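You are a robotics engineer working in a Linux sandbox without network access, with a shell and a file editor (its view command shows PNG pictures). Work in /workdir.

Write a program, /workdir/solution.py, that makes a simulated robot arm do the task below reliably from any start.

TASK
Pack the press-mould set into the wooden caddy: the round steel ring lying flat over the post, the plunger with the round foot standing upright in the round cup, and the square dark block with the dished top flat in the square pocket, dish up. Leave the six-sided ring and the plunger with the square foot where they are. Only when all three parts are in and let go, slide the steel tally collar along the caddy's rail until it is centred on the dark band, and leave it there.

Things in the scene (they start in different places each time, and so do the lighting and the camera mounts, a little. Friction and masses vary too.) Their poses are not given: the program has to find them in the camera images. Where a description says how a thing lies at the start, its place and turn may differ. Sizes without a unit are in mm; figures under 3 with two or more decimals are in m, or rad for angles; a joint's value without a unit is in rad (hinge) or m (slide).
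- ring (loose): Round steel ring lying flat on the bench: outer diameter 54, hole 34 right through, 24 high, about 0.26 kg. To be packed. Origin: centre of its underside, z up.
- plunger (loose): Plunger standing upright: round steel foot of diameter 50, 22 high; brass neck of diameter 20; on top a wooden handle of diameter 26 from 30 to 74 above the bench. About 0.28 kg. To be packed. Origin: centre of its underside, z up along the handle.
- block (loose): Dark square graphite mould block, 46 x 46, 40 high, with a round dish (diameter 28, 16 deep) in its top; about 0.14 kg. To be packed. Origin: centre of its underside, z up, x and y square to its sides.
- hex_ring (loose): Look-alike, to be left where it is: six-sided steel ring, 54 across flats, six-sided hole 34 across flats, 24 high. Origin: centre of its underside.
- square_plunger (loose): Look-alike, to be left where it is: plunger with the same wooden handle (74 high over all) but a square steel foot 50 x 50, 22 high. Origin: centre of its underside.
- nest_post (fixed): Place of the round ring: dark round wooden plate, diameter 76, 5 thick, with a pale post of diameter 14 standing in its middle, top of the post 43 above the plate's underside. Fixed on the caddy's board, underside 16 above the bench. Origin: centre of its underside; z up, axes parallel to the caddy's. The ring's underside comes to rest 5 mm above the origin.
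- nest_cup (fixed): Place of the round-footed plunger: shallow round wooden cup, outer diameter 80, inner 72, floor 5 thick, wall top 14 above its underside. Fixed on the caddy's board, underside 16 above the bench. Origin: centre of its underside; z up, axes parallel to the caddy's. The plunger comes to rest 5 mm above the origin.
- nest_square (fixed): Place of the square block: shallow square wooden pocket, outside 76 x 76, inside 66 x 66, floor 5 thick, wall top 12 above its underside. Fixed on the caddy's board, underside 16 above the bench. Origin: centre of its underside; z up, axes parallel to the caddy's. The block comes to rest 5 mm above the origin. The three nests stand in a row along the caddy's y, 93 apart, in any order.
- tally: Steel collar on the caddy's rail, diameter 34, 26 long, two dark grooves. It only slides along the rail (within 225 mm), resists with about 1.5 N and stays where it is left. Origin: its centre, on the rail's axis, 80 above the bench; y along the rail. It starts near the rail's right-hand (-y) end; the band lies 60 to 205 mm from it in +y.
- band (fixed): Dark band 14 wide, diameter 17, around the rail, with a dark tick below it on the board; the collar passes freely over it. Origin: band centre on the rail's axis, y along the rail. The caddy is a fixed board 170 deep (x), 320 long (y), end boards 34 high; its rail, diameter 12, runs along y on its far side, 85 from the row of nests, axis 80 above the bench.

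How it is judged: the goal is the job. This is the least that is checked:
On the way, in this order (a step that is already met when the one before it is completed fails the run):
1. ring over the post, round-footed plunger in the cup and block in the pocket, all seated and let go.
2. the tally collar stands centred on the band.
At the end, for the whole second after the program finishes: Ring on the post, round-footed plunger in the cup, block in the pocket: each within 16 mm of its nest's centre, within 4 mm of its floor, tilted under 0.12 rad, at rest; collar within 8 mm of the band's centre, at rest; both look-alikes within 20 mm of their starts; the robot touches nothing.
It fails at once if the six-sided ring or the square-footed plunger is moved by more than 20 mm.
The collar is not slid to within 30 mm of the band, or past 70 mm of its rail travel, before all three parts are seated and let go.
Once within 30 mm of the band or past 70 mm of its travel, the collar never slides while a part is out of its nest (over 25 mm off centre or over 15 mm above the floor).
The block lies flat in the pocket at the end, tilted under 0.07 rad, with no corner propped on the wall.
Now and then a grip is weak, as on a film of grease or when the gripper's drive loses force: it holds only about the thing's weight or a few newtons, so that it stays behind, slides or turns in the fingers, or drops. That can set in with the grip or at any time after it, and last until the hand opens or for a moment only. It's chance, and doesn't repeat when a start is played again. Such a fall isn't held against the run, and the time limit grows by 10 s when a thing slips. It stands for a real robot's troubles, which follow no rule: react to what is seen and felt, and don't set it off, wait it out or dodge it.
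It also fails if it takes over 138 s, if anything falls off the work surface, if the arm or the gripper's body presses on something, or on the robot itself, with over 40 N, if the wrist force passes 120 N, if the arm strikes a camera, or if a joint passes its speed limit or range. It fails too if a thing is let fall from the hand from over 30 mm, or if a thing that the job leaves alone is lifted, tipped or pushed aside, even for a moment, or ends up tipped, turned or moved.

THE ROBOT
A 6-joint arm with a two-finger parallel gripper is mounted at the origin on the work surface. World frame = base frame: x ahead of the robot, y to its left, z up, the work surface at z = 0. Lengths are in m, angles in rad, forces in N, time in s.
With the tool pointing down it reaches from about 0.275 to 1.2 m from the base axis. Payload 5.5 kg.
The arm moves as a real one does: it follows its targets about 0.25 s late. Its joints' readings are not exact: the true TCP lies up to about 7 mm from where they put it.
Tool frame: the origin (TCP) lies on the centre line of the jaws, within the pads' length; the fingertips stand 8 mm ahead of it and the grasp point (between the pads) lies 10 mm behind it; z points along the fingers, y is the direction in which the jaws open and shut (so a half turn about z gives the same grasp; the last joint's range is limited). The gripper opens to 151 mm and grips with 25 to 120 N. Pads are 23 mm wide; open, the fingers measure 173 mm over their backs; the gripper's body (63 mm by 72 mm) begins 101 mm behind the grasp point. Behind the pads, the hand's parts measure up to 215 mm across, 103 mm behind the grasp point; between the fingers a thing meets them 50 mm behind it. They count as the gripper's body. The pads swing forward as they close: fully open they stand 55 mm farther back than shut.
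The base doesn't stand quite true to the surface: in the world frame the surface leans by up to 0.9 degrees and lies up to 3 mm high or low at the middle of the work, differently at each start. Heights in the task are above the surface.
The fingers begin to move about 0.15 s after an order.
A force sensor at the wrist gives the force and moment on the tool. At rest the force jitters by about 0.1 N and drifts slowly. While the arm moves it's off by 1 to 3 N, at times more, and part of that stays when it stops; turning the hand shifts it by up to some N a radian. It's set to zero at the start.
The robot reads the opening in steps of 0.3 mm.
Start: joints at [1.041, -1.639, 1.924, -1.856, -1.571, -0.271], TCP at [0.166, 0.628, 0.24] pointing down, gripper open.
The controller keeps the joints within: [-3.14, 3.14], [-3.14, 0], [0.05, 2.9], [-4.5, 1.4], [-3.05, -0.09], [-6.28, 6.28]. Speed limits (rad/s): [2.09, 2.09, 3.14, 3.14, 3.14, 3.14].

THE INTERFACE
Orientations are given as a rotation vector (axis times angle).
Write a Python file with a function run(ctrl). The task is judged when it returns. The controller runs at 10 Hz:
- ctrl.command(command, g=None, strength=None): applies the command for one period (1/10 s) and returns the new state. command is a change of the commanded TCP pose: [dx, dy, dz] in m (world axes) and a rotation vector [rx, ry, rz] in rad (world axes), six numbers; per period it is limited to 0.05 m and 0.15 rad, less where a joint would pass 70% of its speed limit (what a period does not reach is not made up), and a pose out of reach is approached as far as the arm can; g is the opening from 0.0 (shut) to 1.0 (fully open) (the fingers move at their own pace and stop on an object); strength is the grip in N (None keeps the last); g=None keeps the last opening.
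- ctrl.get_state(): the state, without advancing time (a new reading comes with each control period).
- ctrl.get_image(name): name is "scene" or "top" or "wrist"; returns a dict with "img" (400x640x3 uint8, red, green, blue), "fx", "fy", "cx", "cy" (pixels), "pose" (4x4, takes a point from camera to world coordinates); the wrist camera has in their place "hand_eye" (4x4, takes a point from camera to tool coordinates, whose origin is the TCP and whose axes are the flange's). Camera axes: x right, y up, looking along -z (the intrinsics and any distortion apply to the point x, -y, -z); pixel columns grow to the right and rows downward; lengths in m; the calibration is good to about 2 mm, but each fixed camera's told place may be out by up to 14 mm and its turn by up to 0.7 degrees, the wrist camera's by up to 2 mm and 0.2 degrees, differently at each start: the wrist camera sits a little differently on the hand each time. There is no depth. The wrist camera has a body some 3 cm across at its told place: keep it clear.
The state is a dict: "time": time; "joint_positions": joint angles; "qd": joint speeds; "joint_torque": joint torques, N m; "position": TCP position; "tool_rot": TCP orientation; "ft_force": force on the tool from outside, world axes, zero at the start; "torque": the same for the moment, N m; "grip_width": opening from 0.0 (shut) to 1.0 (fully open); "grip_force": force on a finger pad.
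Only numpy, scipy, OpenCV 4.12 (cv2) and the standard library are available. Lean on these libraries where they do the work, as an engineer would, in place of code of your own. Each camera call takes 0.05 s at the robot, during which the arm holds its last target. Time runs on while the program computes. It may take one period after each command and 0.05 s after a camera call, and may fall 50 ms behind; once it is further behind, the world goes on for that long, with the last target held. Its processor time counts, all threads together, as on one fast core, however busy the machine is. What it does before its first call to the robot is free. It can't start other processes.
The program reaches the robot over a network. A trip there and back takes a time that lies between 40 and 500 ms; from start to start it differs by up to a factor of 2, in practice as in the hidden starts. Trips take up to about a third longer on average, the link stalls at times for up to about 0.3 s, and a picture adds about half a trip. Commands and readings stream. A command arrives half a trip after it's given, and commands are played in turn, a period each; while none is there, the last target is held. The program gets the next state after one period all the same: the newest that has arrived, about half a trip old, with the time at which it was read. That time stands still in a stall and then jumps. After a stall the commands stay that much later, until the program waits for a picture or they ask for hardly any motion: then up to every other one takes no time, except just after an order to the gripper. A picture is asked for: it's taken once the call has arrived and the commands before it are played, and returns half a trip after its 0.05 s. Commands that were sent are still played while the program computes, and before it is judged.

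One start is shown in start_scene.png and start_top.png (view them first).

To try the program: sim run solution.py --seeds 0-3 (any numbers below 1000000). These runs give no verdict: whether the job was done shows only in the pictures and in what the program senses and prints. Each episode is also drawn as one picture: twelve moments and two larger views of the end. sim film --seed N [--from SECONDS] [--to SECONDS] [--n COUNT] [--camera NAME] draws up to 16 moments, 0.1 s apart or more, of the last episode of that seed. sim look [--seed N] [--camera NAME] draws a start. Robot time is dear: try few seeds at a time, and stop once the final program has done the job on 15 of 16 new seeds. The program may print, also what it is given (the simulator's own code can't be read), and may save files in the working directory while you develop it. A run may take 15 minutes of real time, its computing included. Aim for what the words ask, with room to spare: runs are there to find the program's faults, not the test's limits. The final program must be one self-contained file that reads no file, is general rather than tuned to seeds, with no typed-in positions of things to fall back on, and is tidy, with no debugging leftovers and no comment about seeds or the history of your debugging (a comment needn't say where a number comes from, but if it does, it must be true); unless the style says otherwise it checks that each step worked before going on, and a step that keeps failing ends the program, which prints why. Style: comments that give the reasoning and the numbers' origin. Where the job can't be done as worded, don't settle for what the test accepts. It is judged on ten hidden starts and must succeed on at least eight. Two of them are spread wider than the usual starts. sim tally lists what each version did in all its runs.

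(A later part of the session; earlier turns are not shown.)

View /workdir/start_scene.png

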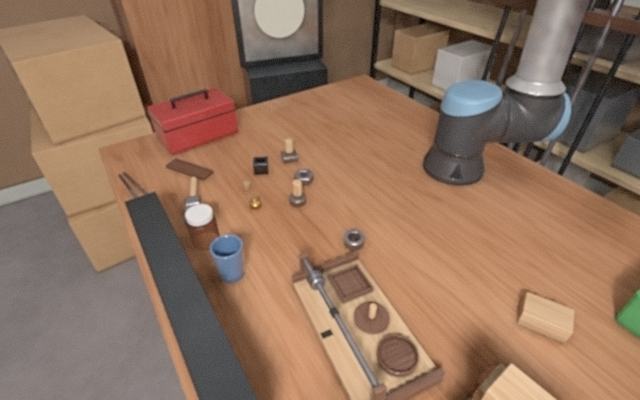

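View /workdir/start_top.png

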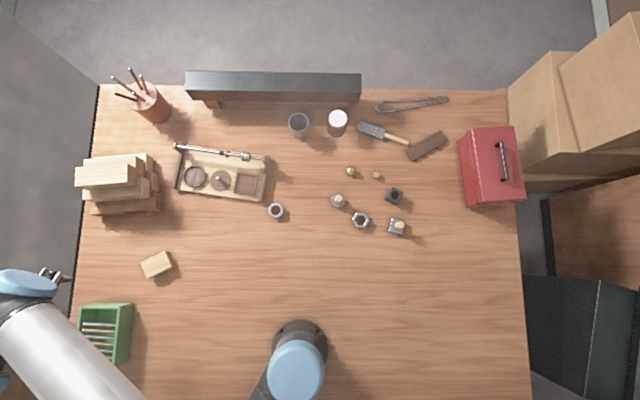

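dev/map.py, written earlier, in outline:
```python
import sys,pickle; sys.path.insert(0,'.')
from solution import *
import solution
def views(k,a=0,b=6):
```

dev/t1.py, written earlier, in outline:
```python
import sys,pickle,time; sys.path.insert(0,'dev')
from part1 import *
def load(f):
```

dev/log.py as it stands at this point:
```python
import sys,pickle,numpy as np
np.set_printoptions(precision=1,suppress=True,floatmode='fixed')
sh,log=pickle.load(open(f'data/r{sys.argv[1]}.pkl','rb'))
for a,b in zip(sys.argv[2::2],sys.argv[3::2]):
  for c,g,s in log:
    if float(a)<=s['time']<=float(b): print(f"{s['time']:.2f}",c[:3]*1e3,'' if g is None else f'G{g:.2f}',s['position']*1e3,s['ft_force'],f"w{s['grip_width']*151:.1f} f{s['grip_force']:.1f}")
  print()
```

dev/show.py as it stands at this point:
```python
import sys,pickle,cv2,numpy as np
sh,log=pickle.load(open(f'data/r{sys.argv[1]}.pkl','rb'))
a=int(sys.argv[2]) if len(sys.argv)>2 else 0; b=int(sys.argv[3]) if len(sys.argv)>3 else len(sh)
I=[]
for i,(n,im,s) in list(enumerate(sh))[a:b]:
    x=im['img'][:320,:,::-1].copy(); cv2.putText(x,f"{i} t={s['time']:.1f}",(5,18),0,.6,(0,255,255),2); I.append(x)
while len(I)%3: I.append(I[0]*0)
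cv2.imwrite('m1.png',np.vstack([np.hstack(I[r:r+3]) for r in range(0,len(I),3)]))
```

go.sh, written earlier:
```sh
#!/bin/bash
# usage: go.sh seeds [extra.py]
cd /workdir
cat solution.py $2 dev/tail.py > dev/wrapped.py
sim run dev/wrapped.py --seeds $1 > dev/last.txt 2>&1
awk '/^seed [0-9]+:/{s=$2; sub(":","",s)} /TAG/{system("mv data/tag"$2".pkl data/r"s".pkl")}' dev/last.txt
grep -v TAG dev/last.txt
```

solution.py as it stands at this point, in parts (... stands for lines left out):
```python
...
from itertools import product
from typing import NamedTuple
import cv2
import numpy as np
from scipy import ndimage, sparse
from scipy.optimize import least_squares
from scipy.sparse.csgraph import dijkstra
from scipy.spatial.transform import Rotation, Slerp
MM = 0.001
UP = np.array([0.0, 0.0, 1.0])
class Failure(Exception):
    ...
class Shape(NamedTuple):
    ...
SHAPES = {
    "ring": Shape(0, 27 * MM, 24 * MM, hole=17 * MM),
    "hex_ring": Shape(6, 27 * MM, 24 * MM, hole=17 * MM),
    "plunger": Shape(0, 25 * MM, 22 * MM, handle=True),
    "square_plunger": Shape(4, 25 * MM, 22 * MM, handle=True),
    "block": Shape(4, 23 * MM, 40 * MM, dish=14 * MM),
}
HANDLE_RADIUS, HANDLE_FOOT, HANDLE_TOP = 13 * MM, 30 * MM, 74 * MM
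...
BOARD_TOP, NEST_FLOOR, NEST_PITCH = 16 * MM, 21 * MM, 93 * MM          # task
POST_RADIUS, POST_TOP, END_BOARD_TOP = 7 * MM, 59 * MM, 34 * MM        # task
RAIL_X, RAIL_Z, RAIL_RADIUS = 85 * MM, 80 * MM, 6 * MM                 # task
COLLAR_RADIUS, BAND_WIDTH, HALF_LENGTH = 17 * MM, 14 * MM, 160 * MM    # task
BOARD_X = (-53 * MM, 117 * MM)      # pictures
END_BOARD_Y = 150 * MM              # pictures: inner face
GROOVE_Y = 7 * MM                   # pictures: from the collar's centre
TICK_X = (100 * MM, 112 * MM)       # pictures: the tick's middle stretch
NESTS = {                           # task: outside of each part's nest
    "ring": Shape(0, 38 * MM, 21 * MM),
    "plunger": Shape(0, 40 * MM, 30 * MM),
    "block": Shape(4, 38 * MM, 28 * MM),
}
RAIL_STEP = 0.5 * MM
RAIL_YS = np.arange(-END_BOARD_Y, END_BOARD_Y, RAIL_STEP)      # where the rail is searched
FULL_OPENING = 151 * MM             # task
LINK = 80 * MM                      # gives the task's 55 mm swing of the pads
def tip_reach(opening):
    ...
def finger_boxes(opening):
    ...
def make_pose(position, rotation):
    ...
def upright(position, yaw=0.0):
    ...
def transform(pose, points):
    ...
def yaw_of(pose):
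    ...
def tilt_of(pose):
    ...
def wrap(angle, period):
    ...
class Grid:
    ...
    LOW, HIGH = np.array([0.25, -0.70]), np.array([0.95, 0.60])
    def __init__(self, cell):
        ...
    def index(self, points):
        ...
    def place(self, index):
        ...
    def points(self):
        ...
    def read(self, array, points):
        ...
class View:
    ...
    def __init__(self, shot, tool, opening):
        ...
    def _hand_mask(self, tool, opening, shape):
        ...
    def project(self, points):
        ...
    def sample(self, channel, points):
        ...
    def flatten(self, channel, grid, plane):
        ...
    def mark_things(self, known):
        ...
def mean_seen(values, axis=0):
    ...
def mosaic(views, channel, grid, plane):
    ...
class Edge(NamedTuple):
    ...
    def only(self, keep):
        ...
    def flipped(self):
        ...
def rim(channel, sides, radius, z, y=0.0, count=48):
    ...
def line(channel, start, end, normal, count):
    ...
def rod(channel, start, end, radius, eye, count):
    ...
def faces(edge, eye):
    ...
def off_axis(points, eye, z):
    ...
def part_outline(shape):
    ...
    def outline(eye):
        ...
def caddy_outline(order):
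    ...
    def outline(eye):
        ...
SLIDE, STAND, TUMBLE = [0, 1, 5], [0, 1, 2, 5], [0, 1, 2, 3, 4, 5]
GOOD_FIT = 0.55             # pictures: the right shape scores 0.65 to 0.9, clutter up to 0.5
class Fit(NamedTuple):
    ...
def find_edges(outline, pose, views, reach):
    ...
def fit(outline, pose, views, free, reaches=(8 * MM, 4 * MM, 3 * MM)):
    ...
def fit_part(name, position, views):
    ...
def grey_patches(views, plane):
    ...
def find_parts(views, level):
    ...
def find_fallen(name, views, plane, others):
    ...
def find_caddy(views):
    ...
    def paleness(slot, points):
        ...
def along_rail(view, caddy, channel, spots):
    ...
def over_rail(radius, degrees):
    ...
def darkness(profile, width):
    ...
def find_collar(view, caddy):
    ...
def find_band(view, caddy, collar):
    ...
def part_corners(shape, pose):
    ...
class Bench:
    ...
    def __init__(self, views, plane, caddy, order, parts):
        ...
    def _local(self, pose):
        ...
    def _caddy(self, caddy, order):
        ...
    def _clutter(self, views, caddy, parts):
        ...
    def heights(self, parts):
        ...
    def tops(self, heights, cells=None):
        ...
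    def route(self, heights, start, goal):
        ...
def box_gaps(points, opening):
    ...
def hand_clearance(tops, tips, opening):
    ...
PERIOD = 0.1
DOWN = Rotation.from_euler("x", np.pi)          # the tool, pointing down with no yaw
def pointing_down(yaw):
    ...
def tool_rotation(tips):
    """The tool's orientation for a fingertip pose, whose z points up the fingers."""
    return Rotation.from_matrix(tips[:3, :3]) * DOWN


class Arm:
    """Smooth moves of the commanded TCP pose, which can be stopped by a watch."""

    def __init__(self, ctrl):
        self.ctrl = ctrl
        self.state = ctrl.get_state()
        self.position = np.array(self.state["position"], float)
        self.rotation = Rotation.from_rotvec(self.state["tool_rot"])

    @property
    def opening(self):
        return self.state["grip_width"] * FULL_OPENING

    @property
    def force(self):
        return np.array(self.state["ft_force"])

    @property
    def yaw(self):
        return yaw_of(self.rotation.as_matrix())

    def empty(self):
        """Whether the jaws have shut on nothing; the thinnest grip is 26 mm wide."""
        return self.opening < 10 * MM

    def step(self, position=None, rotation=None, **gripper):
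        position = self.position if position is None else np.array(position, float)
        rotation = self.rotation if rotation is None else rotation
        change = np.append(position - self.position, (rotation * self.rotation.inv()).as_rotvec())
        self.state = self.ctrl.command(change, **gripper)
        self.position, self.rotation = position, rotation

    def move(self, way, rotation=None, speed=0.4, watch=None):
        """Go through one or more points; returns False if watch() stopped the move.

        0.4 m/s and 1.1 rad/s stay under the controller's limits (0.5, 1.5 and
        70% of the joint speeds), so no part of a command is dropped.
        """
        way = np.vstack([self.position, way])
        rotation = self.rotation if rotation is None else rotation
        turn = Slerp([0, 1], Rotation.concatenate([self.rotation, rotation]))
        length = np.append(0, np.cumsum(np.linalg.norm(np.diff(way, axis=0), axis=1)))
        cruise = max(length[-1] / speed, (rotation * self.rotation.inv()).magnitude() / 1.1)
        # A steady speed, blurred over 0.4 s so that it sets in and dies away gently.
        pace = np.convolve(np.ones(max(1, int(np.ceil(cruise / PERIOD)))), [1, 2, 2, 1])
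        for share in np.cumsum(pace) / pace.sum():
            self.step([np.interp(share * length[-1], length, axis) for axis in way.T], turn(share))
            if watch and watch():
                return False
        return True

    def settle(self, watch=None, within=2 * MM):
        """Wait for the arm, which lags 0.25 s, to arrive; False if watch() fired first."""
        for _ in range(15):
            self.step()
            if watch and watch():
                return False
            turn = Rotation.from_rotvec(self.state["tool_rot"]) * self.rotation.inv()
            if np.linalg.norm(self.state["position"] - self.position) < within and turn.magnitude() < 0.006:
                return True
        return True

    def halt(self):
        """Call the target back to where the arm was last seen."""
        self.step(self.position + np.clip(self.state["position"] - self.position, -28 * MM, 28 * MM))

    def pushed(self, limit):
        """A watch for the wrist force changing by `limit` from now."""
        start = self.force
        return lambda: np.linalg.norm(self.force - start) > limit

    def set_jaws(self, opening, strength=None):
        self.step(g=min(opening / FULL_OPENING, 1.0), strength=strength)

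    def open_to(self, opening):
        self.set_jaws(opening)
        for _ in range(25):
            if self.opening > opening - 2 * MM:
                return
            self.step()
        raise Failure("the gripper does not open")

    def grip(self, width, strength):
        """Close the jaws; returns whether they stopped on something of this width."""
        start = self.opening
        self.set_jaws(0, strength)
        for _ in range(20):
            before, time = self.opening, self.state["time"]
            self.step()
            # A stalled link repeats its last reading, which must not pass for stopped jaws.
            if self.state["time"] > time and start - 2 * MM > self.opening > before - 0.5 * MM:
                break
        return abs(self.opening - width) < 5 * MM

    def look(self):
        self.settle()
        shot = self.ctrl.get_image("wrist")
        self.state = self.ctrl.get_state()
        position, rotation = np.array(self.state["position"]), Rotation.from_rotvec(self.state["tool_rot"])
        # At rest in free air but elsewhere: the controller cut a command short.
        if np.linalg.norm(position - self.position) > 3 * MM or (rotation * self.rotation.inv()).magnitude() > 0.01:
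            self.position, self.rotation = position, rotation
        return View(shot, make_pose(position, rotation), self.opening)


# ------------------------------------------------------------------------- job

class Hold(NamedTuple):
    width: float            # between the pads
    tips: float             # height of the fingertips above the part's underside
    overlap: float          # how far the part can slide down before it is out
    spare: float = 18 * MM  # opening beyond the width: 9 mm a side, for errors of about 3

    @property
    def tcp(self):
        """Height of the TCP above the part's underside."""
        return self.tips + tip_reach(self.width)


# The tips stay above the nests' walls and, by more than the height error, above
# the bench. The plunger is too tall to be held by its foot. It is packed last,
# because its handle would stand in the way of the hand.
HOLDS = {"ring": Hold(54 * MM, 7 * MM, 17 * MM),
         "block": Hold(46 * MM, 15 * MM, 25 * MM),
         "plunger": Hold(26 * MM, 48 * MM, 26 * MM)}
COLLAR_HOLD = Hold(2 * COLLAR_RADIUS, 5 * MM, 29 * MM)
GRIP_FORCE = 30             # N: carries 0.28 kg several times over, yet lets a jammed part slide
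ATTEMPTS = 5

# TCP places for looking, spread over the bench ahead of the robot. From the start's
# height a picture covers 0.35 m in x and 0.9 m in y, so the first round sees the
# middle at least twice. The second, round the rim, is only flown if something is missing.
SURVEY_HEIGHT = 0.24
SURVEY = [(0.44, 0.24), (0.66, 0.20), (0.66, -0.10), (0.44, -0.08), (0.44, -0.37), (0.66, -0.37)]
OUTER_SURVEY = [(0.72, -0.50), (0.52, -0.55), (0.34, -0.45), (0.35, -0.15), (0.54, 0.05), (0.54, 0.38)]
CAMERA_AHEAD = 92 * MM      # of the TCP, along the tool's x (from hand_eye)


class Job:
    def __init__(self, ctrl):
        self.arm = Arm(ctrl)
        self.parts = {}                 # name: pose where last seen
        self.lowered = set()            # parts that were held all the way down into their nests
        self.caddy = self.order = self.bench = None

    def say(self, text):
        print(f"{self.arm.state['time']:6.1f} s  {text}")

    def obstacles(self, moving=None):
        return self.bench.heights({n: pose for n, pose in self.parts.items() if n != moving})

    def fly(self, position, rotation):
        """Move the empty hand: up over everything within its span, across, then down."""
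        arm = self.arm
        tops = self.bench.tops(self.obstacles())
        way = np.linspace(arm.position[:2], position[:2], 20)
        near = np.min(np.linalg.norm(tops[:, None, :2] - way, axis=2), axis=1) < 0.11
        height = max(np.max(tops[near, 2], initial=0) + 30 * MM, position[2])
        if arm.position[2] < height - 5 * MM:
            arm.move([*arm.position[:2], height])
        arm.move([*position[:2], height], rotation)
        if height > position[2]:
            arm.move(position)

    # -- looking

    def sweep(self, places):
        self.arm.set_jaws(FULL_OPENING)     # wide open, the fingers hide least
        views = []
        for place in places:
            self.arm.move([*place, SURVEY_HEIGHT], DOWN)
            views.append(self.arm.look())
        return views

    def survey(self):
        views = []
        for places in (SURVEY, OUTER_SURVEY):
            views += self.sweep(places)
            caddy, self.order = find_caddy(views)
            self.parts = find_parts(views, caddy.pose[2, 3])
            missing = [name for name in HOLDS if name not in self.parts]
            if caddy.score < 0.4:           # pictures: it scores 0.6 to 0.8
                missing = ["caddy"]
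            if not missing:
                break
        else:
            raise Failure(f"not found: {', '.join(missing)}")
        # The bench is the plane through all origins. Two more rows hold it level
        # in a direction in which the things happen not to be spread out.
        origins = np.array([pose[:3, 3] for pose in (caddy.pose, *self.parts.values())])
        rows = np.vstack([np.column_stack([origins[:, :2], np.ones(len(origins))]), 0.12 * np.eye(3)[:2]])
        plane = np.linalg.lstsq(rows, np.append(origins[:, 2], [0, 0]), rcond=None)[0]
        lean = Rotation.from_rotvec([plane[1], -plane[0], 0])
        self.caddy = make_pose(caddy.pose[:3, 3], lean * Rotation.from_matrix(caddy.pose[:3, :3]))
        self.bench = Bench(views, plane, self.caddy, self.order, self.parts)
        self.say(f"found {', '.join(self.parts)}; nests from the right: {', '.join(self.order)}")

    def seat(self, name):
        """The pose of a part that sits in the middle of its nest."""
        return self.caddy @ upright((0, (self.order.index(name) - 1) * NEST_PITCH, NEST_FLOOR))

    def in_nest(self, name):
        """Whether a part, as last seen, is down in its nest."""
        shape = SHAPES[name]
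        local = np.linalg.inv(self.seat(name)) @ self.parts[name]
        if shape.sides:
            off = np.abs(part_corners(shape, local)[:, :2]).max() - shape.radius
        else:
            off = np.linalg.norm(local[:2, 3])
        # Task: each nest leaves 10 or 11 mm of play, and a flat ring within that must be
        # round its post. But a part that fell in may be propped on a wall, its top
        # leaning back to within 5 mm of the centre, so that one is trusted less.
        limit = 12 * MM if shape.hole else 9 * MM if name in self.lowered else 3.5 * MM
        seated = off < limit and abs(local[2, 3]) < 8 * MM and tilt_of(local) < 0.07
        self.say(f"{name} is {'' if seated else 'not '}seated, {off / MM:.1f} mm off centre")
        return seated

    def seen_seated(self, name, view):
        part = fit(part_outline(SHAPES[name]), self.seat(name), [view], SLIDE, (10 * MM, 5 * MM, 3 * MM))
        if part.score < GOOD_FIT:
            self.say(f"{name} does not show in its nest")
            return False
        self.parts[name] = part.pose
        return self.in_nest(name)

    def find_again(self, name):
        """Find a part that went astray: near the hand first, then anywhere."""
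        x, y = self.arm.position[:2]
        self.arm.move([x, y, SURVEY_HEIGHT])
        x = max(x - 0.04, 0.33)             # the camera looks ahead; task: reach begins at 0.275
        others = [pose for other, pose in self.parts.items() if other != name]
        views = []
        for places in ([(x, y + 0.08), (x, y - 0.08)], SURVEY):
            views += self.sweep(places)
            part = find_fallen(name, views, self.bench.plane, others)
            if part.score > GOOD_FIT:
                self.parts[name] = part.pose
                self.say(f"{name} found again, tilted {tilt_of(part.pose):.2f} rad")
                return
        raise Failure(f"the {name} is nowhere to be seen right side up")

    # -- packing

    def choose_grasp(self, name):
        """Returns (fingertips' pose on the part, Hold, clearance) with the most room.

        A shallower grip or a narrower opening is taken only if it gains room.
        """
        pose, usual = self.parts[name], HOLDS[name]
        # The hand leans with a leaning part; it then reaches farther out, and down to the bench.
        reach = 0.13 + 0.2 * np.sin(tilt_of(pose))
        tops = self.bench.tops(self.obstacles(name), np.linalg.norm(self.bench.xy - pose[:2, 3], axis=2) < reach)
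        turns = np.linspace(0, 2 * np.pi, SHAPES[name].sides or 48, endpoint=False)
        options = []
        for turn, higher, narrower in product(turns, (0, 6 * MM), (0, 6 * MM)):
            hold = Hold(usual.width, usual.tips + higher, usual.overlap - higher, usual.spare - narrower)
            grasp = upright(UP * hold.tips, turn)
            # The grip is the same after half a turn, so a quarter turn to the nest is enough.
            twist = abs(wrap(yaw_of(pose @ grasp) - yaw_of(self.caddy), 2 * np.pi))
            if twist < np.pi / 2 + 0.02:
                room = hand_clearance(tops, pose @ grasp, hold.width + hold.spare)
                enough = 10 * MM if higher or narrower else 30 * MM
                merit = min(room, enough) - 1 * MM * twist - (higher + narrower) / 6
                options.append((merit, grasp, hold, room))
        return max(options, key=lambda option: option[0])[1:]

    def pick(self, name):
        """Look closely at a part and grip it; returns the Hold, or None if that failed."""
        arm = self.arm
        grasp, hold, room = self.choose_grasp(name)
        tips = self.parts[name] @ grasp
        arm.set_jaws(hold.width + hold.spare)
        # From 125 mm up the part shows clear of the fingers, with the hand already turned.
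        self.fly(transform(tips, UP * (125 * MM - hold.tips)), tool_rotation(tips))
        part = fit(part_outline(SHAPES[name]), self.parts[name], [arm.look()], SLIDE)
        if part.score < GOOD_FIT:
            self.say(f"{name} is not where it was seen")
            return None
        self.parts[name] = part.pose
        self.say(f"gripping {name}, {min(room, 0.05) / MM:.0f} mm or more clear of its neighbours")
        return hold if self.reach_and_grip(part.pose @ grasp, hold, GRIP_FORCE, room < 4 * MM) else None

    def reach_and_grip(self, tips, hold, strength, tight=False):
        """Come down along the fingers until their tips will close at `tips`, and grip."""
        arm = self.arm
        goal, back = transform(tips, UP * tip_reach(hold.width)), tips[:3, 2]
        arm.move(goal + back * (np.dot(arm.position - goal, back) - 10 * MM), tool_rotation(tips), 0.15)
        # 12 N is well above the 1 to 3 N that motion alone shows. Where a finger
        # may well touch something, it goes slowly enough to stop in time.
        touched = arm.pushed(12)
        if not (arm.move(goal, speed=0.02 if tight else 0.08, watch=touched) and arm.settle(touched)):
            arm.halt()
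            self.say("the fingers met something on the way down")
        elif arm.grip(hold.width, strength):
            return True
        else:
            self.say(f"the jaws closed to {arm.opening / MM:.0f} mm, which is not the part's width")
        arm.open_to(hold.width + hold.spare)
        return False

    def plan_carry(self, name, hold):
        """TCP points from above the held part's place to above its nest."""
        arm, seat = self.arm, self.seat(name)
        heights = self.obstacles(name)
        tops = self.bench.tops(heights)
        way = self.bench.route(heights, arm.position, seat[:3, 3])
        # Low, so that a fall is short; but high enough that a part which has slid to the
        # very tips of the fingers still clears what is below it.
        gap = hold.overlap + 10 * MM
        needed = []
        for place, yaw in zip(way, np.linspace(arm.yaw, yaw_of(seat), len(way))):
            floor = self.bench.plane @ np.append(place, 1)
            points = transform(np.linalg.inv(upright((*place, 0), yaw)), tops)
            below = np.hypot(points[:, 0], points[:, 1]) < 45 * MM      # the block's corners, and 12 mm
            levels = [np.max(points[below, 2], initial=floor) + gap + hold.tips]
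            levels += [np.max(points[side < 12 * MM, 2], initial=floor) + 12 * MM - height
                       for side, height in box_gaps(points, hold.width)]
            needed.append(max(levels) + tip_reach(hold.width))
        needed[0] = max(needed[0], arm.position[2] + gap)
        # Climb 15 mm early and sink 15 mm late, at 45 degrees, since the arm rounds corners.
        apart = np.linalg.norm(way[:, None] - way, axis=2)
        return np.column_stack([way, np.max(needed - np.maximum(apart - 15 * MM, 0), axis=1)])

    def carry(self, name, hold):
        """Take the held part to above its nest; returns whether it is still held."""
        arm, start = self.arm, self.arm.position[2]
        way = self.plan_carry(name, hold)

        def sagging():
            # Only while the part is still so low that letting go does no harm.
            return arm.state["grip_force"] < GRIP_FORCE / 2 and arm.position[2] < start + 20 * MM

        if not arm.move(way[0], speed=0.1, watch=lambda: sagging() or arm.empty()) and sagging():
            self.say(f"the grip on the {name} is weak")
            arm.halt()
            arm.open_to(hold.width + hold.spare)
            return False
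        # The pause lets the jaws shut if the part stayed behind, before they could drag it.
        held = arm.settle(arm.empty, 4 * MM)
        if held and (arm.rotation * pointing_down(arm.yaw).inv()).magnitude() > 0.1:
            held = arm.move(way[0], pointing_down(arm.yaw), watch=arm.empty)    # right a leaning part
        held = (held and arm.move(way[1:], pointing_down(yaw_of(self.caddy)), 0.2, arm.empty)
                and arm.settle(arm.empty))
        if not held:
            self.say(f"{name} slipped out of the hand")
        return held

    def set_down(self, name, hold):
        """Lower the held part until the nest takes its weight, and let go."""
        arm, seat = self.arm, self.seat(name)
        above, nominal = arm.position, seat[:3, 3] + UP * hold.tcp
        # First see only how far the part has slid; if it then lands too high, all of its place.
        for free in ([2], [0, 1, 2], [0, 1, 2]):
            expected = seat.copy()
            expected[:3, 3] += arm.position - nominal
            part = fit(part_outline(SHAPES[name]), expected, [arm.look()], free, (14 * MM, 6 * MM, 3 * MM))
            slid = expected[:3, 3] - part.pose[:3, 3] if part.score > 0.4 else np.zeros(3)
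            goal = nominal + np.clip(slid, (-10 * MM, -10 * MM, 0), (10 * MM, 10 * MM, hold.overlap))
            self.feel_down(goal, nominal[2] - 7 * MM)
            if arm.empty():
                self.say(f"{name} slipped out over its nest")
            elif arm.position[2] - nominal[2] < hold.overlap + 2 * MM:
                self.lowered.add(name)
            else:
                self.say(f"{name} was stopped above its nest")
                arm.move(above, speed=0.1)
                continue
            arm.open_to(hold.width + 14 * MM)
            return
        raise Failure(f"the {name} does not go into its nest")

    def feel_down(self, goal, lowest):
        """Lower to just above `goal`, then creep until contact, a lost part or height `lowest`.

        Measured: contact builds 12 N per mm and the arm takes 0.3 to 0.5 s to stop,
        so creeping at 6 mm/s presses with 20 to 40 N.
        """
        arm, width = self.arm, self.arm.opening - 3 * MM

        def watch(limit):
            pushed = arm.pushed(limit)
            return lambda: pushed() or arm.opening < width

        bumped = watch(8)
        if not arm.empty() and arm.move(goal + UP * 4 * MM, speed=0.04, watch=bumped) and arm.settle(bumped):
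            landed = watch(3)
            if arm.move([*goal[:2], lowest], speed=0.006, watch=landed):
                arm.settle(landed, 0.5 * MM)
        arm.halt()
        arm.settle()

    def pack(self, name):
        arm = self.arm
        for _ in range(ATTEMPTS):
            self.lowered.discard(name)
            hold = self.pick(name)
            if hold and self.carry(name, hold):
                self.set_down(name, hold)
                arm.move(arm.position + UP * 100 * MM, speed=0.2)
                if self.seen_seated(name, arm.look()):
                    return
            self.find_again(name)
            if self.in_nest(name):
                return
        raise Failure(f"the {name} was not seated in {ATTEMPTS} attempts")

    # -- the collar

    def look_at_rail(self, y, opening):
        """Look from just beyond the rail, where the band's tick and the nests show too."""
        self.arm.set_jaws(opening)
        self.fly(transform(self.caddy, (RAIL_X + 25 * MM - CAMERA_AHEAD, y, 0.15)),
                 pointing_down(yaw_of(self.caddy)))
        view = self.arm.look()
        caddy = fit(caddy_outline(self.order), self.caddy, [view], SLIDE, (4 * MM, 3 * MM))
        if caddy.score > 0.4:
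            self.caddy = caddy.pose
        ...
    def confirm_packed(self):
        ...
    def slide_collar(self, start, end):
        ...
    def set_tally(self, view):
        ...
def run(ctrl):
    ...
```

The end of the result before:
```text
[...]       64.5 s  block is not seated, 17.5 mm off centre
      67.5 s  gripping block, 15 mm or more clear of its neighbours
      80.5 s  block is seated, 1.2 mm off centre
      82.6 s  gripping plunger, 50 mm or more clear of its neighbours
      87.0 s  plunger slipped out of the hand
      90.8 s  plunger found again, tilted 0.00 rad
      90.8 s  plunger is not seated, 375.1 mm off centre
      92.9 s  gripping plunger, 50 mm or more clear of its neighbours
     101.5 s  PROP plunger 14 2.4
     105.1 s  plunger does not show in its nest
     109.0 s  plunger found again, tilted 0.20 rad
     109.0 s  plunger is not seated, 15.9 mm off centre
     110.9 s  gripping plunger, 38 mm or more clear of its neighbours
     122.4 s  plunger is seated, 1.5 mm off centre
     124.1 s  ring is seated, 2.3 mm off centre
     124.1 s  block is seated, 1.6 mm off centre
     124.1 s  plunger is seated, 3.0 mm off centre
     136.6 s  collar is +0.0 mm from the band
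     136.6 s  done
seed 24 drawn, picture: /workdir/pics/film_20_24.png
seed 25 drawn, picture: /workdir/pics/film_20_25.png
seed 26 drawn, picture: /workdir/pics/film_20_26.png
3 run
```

```bash
cd /workdir; cat > dev/t6.py <<'E'
import sys; sys.path.insert(0,'dev')
from map import *
from t1 import draw
out=[]
for k,name,t0,t1 in [(24,'block',61,65),(24,'plunger',104,107.5),(25,'block',73,77),(26,'block',61,65),(25,'plunger',102,105.5),(20,'ring',28,31),(20,'block',59,62),(22,'plunger',50,53),(24,'ring',30,33),(24,'plunger',87,91)]:
    j,V,sh,log=job(k)
    idx=[i for i,x in enumerate(sh) if t0<x[2]['time']<t1]
    W,_,_=views(k,idx[0],idx[-1]+1)
    others=[j.seat(n) for n in HOLDS if n!=name]+[p for n,p in j.parts.items() if n not in HOLDS]
    f=solution.find_fallen(name,W,j.bench.plane,others)
    u=fit_part(name,f.pose[:3,3],W); t=fit(part_outline(SHAPES[name]),u.pose,W,TUMBLE,(.004,.003,.003))
    loc=lambda p:((np.linalg.inv(j.seat(name))@p)[:3,3]*1e3).round(1)
    print(k,name,'chosen',round(tilt_of(f.pose),2),'| up',loc(u.pose),round(u.score,2),'| free',loc(t.pose),round(tilt_of(t.pose),2),round(t.score,2))
    r=[]
    for v,i in zip(W,idx):
        c=v.project(f.pose[:3,3]).astype(int).clip((70,70),(570,330))
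        im=cv2.resize(sh[i][1]['img'][:,:,::-1],None,fx=3,fy=3,interpolation=cv2.INTER_CUBIC); draw(im,v,part_outline(SHAPES[name]),f.pose,k=3)
        r.append(im[c[1]*3-160:c[1]*3+160,c[0]*3-160:c[0]*3+160])
    out.append(np.vstack(r))
cv2.imwrite('m1.png',np.hstack(out[:5]))
E
python3 dev/t6.py; python3 dev/log.py 24 85.2 86.6 | cut -c1-90;python3 dev/log.py 25 18.6 20 | cut -c1-90; python3 dev/log.py 26 85.7 87.2
```

View /workdir/m1.png

```text
24 block chosen 0.21 | up [-7.5 16.7  1.5] 0.64 | free [-3.5 24.   4.7] 0.21 0.8
24 plunger chosen 0.0 | up [-5.3  1.8 -3.3] 0.76 | free [-4.9  2.3 -2.6] 0.01 0.77
25 block chosen 0.0 | up [-12.1  -3.1   4.9] 0.77 | free [-15.   -4.1   5. ] 0.08 0.78
26 block chosen 0.0 | up [-11.9 -17.2   5.6] 0.79 | free [-11.8 -19.2   5.8] 0.06 0.79
25 plunger chosen 0.22 | up [ 0.1 -9.8  4.7] 0.66 | free [ -0.6 -15.    3.4] 0.22 0.85
20 ring chosen 0.0 | up [-9.6  0.6 -3.2] 0.84 | free [-7.   0.2 -2.5] 0.11 0.88
20 block chosen 0.0 | up [-102.4   -3.9  -24.7] 0.87 | free [-102.9   -5.3  -24.8] 0.04 0.88
22 plunger chosen 0.0 | up [ 1.1  2.1 -0.5] 0.78 | free [ 1.4  1.7 -0.9] 0.01 0.8
24 ring chosen 0.0 | up [-93.4   6.  -26.3] 0.85 | free [-91.6   6.6 -25.3] 0.08 0.89
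24 plunger chosen 0.0 | up [  24.1 -352.9  -24. ] 0.85 | free [  24.8 -352.5  -23.3] 0.02 0.88
85.24 [0.0 0.0 0.0]  [ 446.3 -275.0   52.5] [-0.3  0.7  4.5] w24.6 f29.9
85.34 [0.0 0.0 0.0]  [ 446.3 -274.9   52.4] [-0.5  0.7  4.8] w24.6 f30.0
85.44 [0.0 0.0 1.6]  [ 446.3 -275.0   52.4] [ 0.3 -0.1  2.9] w24.6 f30.3
85.54 [0.0 0.0 4.7]  [ 446.3 -275.0   52.4] [ 0.4 -0.1  2.8] w24.6 f30.3
85.64 [0.0 0.0 7.8]  [ 446.1 -274.8   52.5] [ 0.3 -0.1 -2.1] w24.6 f29.9
85.74 [0.0 0.0 9.4]  [ 445.9 -274.5   53.6] [-0.1  0.4 -3.2] w24.3 f30.0
85.84 [0.0 0.0 7.8]  [ 445.9 -274.5   56.8] [ 0.0  1.0 -2.4] w24.3 f30.0
85.94 [0.0 0.0 4.7]  [ 445.9 -274.5   62.3] [-1.1  1.1 -2.1] w24.0 f30.0
86.04 [0.0 0.0 1.6]  [ 446.0 -274.6   69.4] [-0.7 -0.4 -1.9] w23.5 f30.1
86.13 [0.0 0.0 0.0]  [ 446.1 -274.7   75.9] [-1.4  1.4 -1.5] w22.9 f30.1
86.24 [0.0 0.0 0.0]  [ 446.1 -274.7   82.1] [-0.1  0.8 -1.6] w21.8 f30.1
86.33 [0.0 0.0 0.0]  [ 446.3 -275.0   85.8] [-0.7 -0.1  0.2] w1.7 f0.0
86.43 [0.0 0.0 6.3]  [ 446.2 -274.8   87.7] [-0.1 -0.0  0.2] w0.0 f0.0
86.53 [ 0.0  0.0 18.8]  [ 446.1 -274.8   88.7] [-0.3  0.2 -0.1] w0.0 f0.0

18.68 [0.0 0.0 0.0]  [ 409.4 -140.4   12.8] [-1.6  1.6  9.7] w51.7 f30.9
18.79 [0.0 0.0 1.5]  [ 409.3 -140.3   12.7] [ 0.4 -0.0  4.1] w51.7 f32.6
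18.89 [0.0 0.0 4.6]  [ 409.3 -140.3   12.6] [ 0.4 -0.6  2.1] w52.0 f19.3
18.97 [0.0 0.0 7.7]  [ 409.2 -140.2   12.6] [ 0.1 -0.6  0.6] w52.0 f18.5
19.08 [0.0 0.0 7.7]  [ 408.9 -140.0   13.2] [-0.4 -0.4 -1.4] w52.0 f18.0
19.19 [0.0 0.0 4.6]  [ 408.8 -139.9   15.7] [-0.2 -0.2 -1.3] w52.0 f16.9
19.29 [0.0 0.0 1.5]  [ 408.9 -139.9   20.4] [ 0.1  0.5 -0.6] w52.0 f14.9
19.39 [0.0 0.0 0.0]  [ 409.0 -139.9   26.2] [-0.5  0.7 -1.0] w52.0 f13.7
19.49 [0.0 0.0 0.0]  [ 409.0 -140.0   31.6] [-1.0  0.9 -0.6] w51.1 f18.2
19.59 [0.0 0.0 0.0]  [ 409.6 -140.7   36.1] [-0.8 -0.0  1.5] w33.2 f0.0
19.69 [-2.3  2.4  0.0]  [ 409.3 -140.3   38.0] [-0.3  0.5  0.1] w7.5 f0.0
19.79 [0.0 0.0 5.6]  [ 409.1 -140.1   39.0] [-0.7  0.6  0.2] w0.0 f0.0
19.89 [ 0.0  0.0 16.7]  [ 408.9 -139.9   39.5] [-0.1  0.7 -0.0] w0.0 f0.0
19.99 [ 0.0  0.0 27.8]  [ 408.0 -139.0   40.2] [-0.1  0.8 -0.6] w-0.0 f0.0

85.71 [0.0 0.0 7.8]  [537.4 -35.7  54.2] [-0.1 -0.7 -1.1] w24.3 f29.9
85.81 [ 0.0 -0.0  9.4]  [536.9 -35.5  55.1] [-0.4 -0.2 -3.7] w24.3 f30.1
85.92 [0.0 0.0 7.8]  [536.8 -35.5  58.4] [-0.4 -0.4 -4.3] w24.3 f30.1
86.02 [0.0 0.0 4.7]  [536.9 -35.5  64.0] [-0.7  0.4 -4.9] w24.3 f30.1
86.12 [0.0 0.0 1.6]  [537.0 -35.5  71.0] [ 0.4 -0.4 -3.2] w24.3 f30.1
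86.21 [0.0 0.0 0.0]  [537.1 -35.6  77.6] [-0.4 -0.3 -2.5] w24.3 f30.1
86.31 [0.0 0.0 0.0]  [537.2 -35.6  83.3] [-0.5  0.2 -2.3] w24.3 f30.1
86.41 [0.0 0.0 0.0]  [537.1 -35.6  87.1] [ 0.5  0.2 -2.7] w24.3 f30.1
86.52 [0.0 0.0 0.0]  [537.1 -35.5  89.2] [ 0.5  0.4 -3.1] w24.3 f30.1
86.62 [-2.8 -1.7  0.0]  [537.0 -35.5  90.1] [ 0.8  0.3 -2.8] w24.3 f30.1
86.72 [-8.3 -5.5 -0.0]  [537.0 -35.5  90.6] [ 0.8  0.3 -3.3] w24.3 f30.1
86.82 [-12.5 -10.8  -0.1]  [536.5 -35.8  90.8] [ 0.8  1.0 -2.4] w24.3 f30.0
86.92 [-12.5 -15.4  -0.1]  [534.1 -37.4  91.0] [ 0.4  1.4 -2.0] w22.3 f29.8
87.01 [-11.8 -16.0  -0.1]  [529.2 -41.3  91.2] [ 1.1  1.2 -0.1] w1.1 f0.0
87.12 [0.0 0.0 6.2]  [520.0 -49.8  91.2] [-0.3  1.7 -0.2] w0.0 f0.0
```

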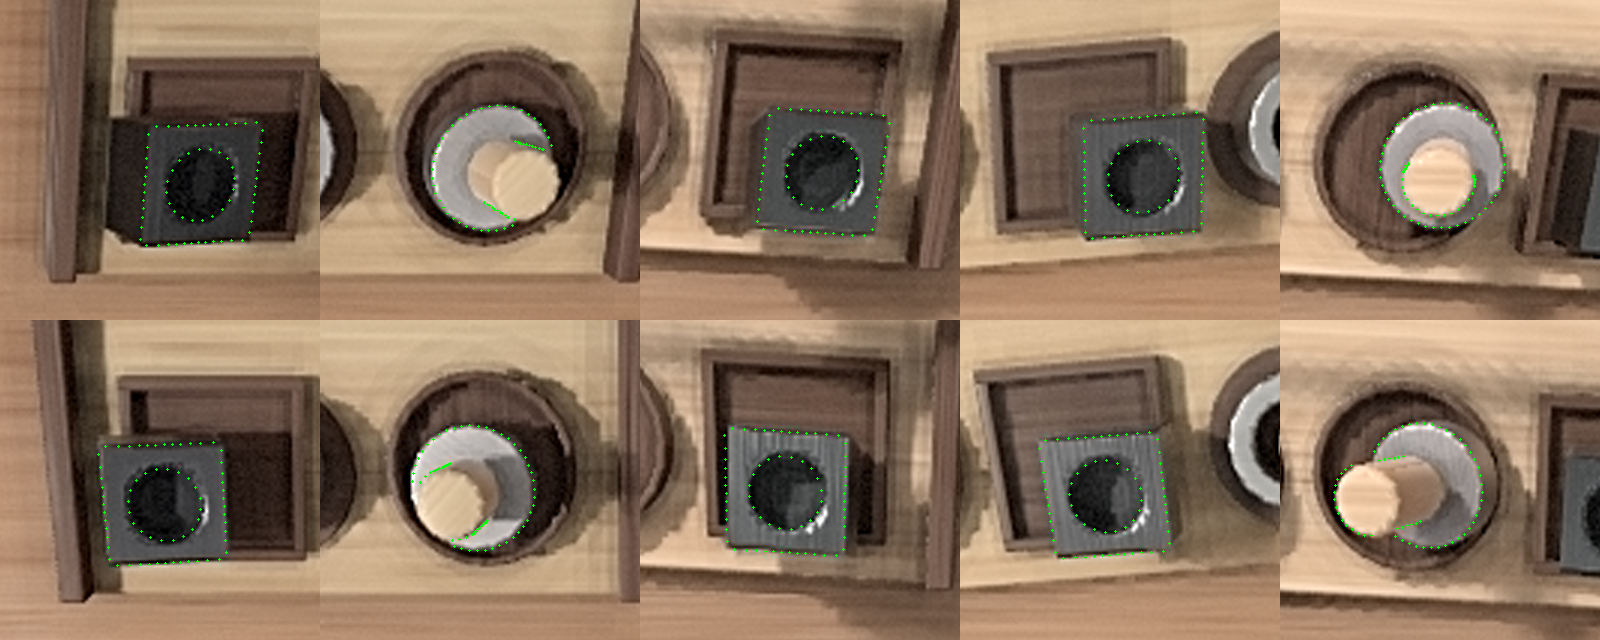

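```bash
cd /workdir; python3 - <<'E'
s=open('/workdir/solution.py').read()
def rep(a,b):
    global s
    assert a in s,a
    s=s.replace(a,b)
def cut(a,b,new):
    global s
    i=s.index(a); j=s.index(b,i)
    s=s[:i]+new+s[j:]
rep('''        self.lowered = set()            # parts that were held all the way down into their nests
''','')
rep('''    def in_nest(self, name):
        """Whether a part, as last seen, is down in its nest."""''','''    def in_nest(self, name, play=PLAY):
        """Whether a part, as last seen, is down in its nest and within `play` of its centre."""''')
cut('        # Task: each nest leaves','        seated = off','''        # A ring that lies flat this near the centre can only be round its post.
        limit = 12 * MM if shape.hole else play
''')
rep('def seen_seated(self, name, view):','def seen_seated(self, name, view, play=PLAY):')
rep('''        self.parts[name] = part.pose
        return self.in_nest(name)''','''        self.parts[name] = part.pose
        return self.in_nest(name, play)''')
rep('''ATTEMPTS = 5
''','''ATTEMPTS = 5

# Task: the nests leave 10 or 11 mm of play, so a level part within 9 is on the floor.
# A part that may be askew is allowed less: propped on a wall, its top leans back
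# to 4.5 mm from the centre, and so slight a lean hardly shows.
PLAY, PLAY_IF_ASKEW = 9 * MM, 4 * MM
''')
rep('''"""Lower the held part until the nest takes its weight, and let go."""''','''"""Lower the held part until the nest takes its weight, and let go; False if it fell."""''')
cut('            if arm.empty():\n                self.say(f"{name} slipped out over','        raise Failure(f"the {name} does not go','''            held = not arm.empty()
            if not held:
                self.say(f"{name} slipped out over its nest")
            if not held or arm.position[2] - nominal[2] < hold.overlap + 2 * MM:
                arm.open_to(hold.width + 14 * MM)
                return held
            self.say(f"{name} was stopped above its nest")
            arm.move(above, speed=0.1)
''')
cut('    def pack(','    # -- the collar','''    def pack(self, name):
        arm, lowered = self.arm, False
        for _ in range(ATTEMPTS):
            # A part is taken to be level if it stands on the bench or has just been set down.
            origin = self.parts[name][:3, 3]
            level = lowered or origin[2] - self.bench.plane @ (*origin[:2], 1) < BOARD_TOP / 3
            lowered, play = False, PLAY_IF_ASKEW
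            hold = self.pick(name)
            if hold and self.carry(name, hold):
                lowered = self.set_down(name, hold)
                if lowered and level:
                    play = PLAY
                arm.move(arm.position + UP * 100 * MM, speed=0.2)
                if self.seen_seated(name, arm.look(), play):
                    return
            self.find_again(name)
            if self.in_nest(name, play):
                return
        raise Failure(f"the {name} was not seated in {ATTEMPTS} attempts")

''')
rep('''arm.state["grip_force"] < GRIP_FORCE / 2''','''arm.state["grip_force"] < 0.75 * GRIP_FORCE''')
rep('''            # Only while the part is still so low that letting go does no harm.
''','''            # A sound grip reads its full force. A weak one is given up only while
            # the part is still so low that letting go does no harm.
''')
cut('            missing = [name for name in HOLDS','        # The bench is the plane','''            # Pictures: the caddy scores 0.6 to 0.8.
            missing = ["caddy"] if caddy.score < 0.4 else [n for n in SHAPES if n not in self.parts]
            if not missing:
                break
        # A look-alike that stays unnamed is still kept clear of, as clutter.
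        if any(name == "caddy" or name in HOLDS for name in missing):
            raise Failure(f"not found: {', '.join(missing)}")
''')
open('/workdir/solution.py','w').write(s)
E
cat > dev/t7.py <<'E'
import sys; sys.path.insert(0,'dev')
from map import *
for k in sys.argv[1:]:
    j,V,sh,log=job(k)
    cs=find_caddy(V)[0].score
    sc=sorted((round(float(max(fit_part(n,p,near).score for n in SHAPES)),2) for p,near in grey_patches(V,UP*j.caddy[2,3])),reverse=True)
    W,_,_=views(k,len(sh)-2,len(sh))
    r=[]
    for v in W:
        c=fit(caddy_outline(j.order),j.caddy,[v],SLIDE,(.004,.003)); caddy=c.pose
        col=find_collar(v,caddy); i=np.argmin(abs(RAIL_YS-col))
        wide=ndimage.uniform_filter1d(along_rail(v,caddy,"grey",over_rail(COLLAR_RADIUS,(-35,35))).min(0),44)
        g=darkness(along_rail(v,caddy,"light",over_rail(COLLAR_RADIUS,range(-20,21,10))).mean(0),.002); g=np.minimum(np.roll(g,14),np.roll(g,-14))
        d=abs(RAIL_YS-col)
        r+=[f"c{c.score:.2f} col{col*1e3:.0f} w{wide[i]:.2f}/{wide[d>.03].max():.2f} g{g[i]:.2f}/{g[(d>.003)&(d<.02)].max():.2f}"]
        if v is W[0]:
            b=find_band(v,caddy,col)
            dark=darkness(along_rail(v,caddy,"light",over_rail(.0085,(-25,0,25))).mean(0),.014)+darkness(along_rail(v,caddy,"light",[(x,BOARD_TOP) for x in np.linspace(*TICK_X,4)]).mean(0),.014)
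            dark*=(RAIL_YS>col+.04)&(RAIL_YS<col+.225)
            r+=[f"b{b*1e3:.0f} {dark.max():.2f}/{dark[abs(RAIL_YS-b)>.015].max():.2f}"]
    print(k,round(cs,2),sc[:7],*r,sep=' | ')
E
python3 dev/t7.py 0 4 5 6 7 8 20 22 24 25 26
cat > dev/outer.py <<'E'

# ---- development only: force the second survey on the first start of a batch; keep before/after top pictures
SURVEY_ALL=SURVEY+OUTER_SURVEY
SURVEY=SURVEY_ALL
E
dev/go.sh 30 dev/outer.py; python3 dev/show.py 30 0 12
```

View /workdir/m1.png

```text
0 | 0.49 | [0.88, 0.86, 0.81, 0.74, 0.69, 0.31, 0.31] | c0.50 col-99 w0.60/0.36 g0.37/0.04 | b86 1.20/0.05 | c0.48 col85 w0.67/0.28 g0.32/0.03
4 | 0.51 | [0.87, 0.8, 0.79, 0.78, 0.75, 0.27, 0.27] | c0.63 col-104 w0.52/0.22 g0.29/0.01 | b24 1.17/0.04 | c0.64 col24 w0.59/0.22 g0.26/0.03
5 | 0.53 | [0.87, 0.76, 0.76, 0.76, 0.67, 0.3, 0.27] | c0.58 col-89 w0.54/0.16 g0.44/0.02 | b25 1.59/0.04 | c0.56 col26 w0.66/0.16 g0.41/0.01
6 | 0.49 | [0.81, 0.8, 0.8, 0.79, 0.7, 0.39, 0.34] | c0.52 col-102 w0.74/0.37 g0.46/0.03 | b52 1.68/0.01 | c0.57 col52 w0.75/0.36 g0.41/0.02
7 | 0.52 | [0.83, 0.82, 0.79, 0.71, 0.68, 0.32, 0.31] | c0.55 col-102 w0.59/0.22 g0.38/0.02 | b81 1.50/0.10 | c0.53 col82 w0.65/0.15 g0.37/0.02
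8 | 0.53 | [0.83, 0.81, 0.78, 0.69, 0.63, 0.33, 0.26] | c0.60 col-89 w0.73/0.22 g0.43/0.05 | b25 1.69/0.06 | c0.56 col25 w0.66/0.21 g0.43/0.04
20 | 0.56 | [0.88, 0.85, 0.83, 0.79, 0.75, 0.31, 0.28] | c0.62 col-95 w0.70/0.19 g0.36/0.02 | b-12 1.28/0.02 | c0.64 col-12 w0.66/0.23 g0.29/0.04
22 | 0.54 | [0.82, 0.81, 0.78, 0.78, 0.62, 0.3, 0.26] | c0.56 col-91 w0.76/0.29 g0.35/0.02 | b94 1.54/0.02 | c0.56 col96 w0.74/0.20 g0.39/0.03
24 | 0.57 | [0.89, 0.84, 0.77, 0.74, 0.7, 0.32, 0.3] | c0.61 col-86 w0.66/0.31 g0.45/0.01 | b46 1.74/0.07 | c0.62 col46 w0.73/0.28 g0.41/0.04
25 | 0.48 | [0.88, 0.82, 0.8, 0.75, 0.68, 0.32, 0.3] | c0.56 col-82 w0.71/0.31 g0.37/0.03 | b2 1.61/0.20 | c0.64 col2 w0.62/0.32 g0.38/0.02
26 | 0.53 | [0.86, 0.81, 0.75, 0.71, 0.63, 0.32, 0.31] | c0.61 col-102 w0.65/0.24 g0.32/0.03 | b43 1.56/0.03 | c0.62 col43 w0.73/0.25 g0.28/0.01
seed 30: ran (86.93 s, 0.71 s of it while the program computed)
  peaks (forces smoothed over 0.04 s; joint_speed as a share of its limit): {'wrist_N': 25.18, 'joint_speed': 0.43}
  printed:
      21.9 s  found ring, hex_ring, block, square_plunger, plunger; nests from the right: plunger, ring, block
      25.5 s  gripping ring, 34 mm or more clear of its neighbours
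      40.5 s  ring is seated, 0.6 mm off centre
      43.2 s  gripping block, 50 mm or more clear of its neighbours
      57.8 s  block is seated, 0.0 mm off centre
      60.1 s  gripping plunger, 50 mm or more clear of its neighbours
      72.2 s  plunger is seated, 1.5 mm off centre
      73.7 s  ring is seated, 0.8 mm off centre
      73.7 s  block is seated, 0.9 mm off centre
      73.7 s  plunger is seated, 1.0 mm off centre
      85.6 s  collar is +0.5 mm from the band
      85.6 s  done
seed 30 drawn, picture: /workdir/pics/film_21_30.png
1 run
```

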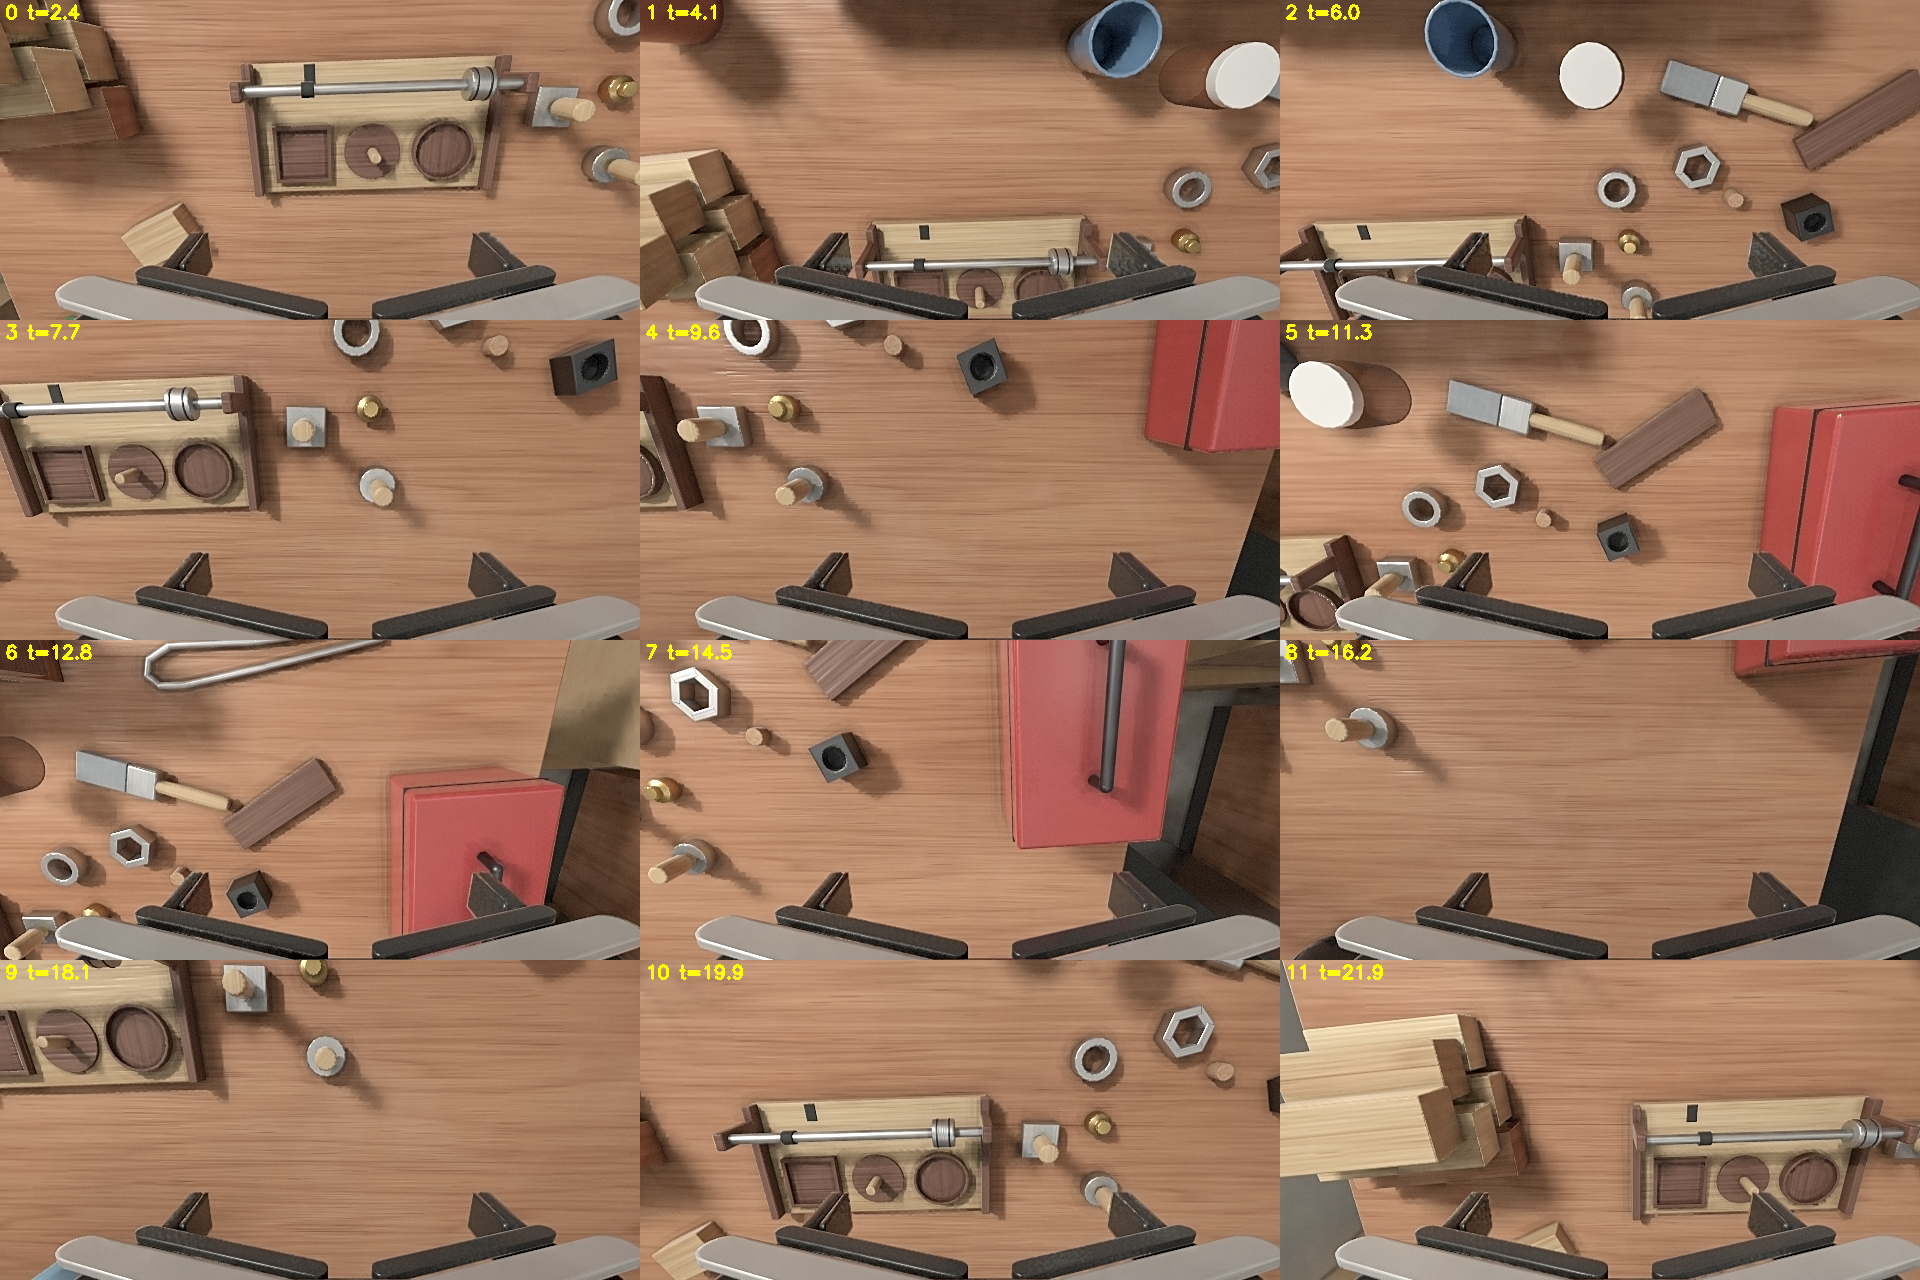

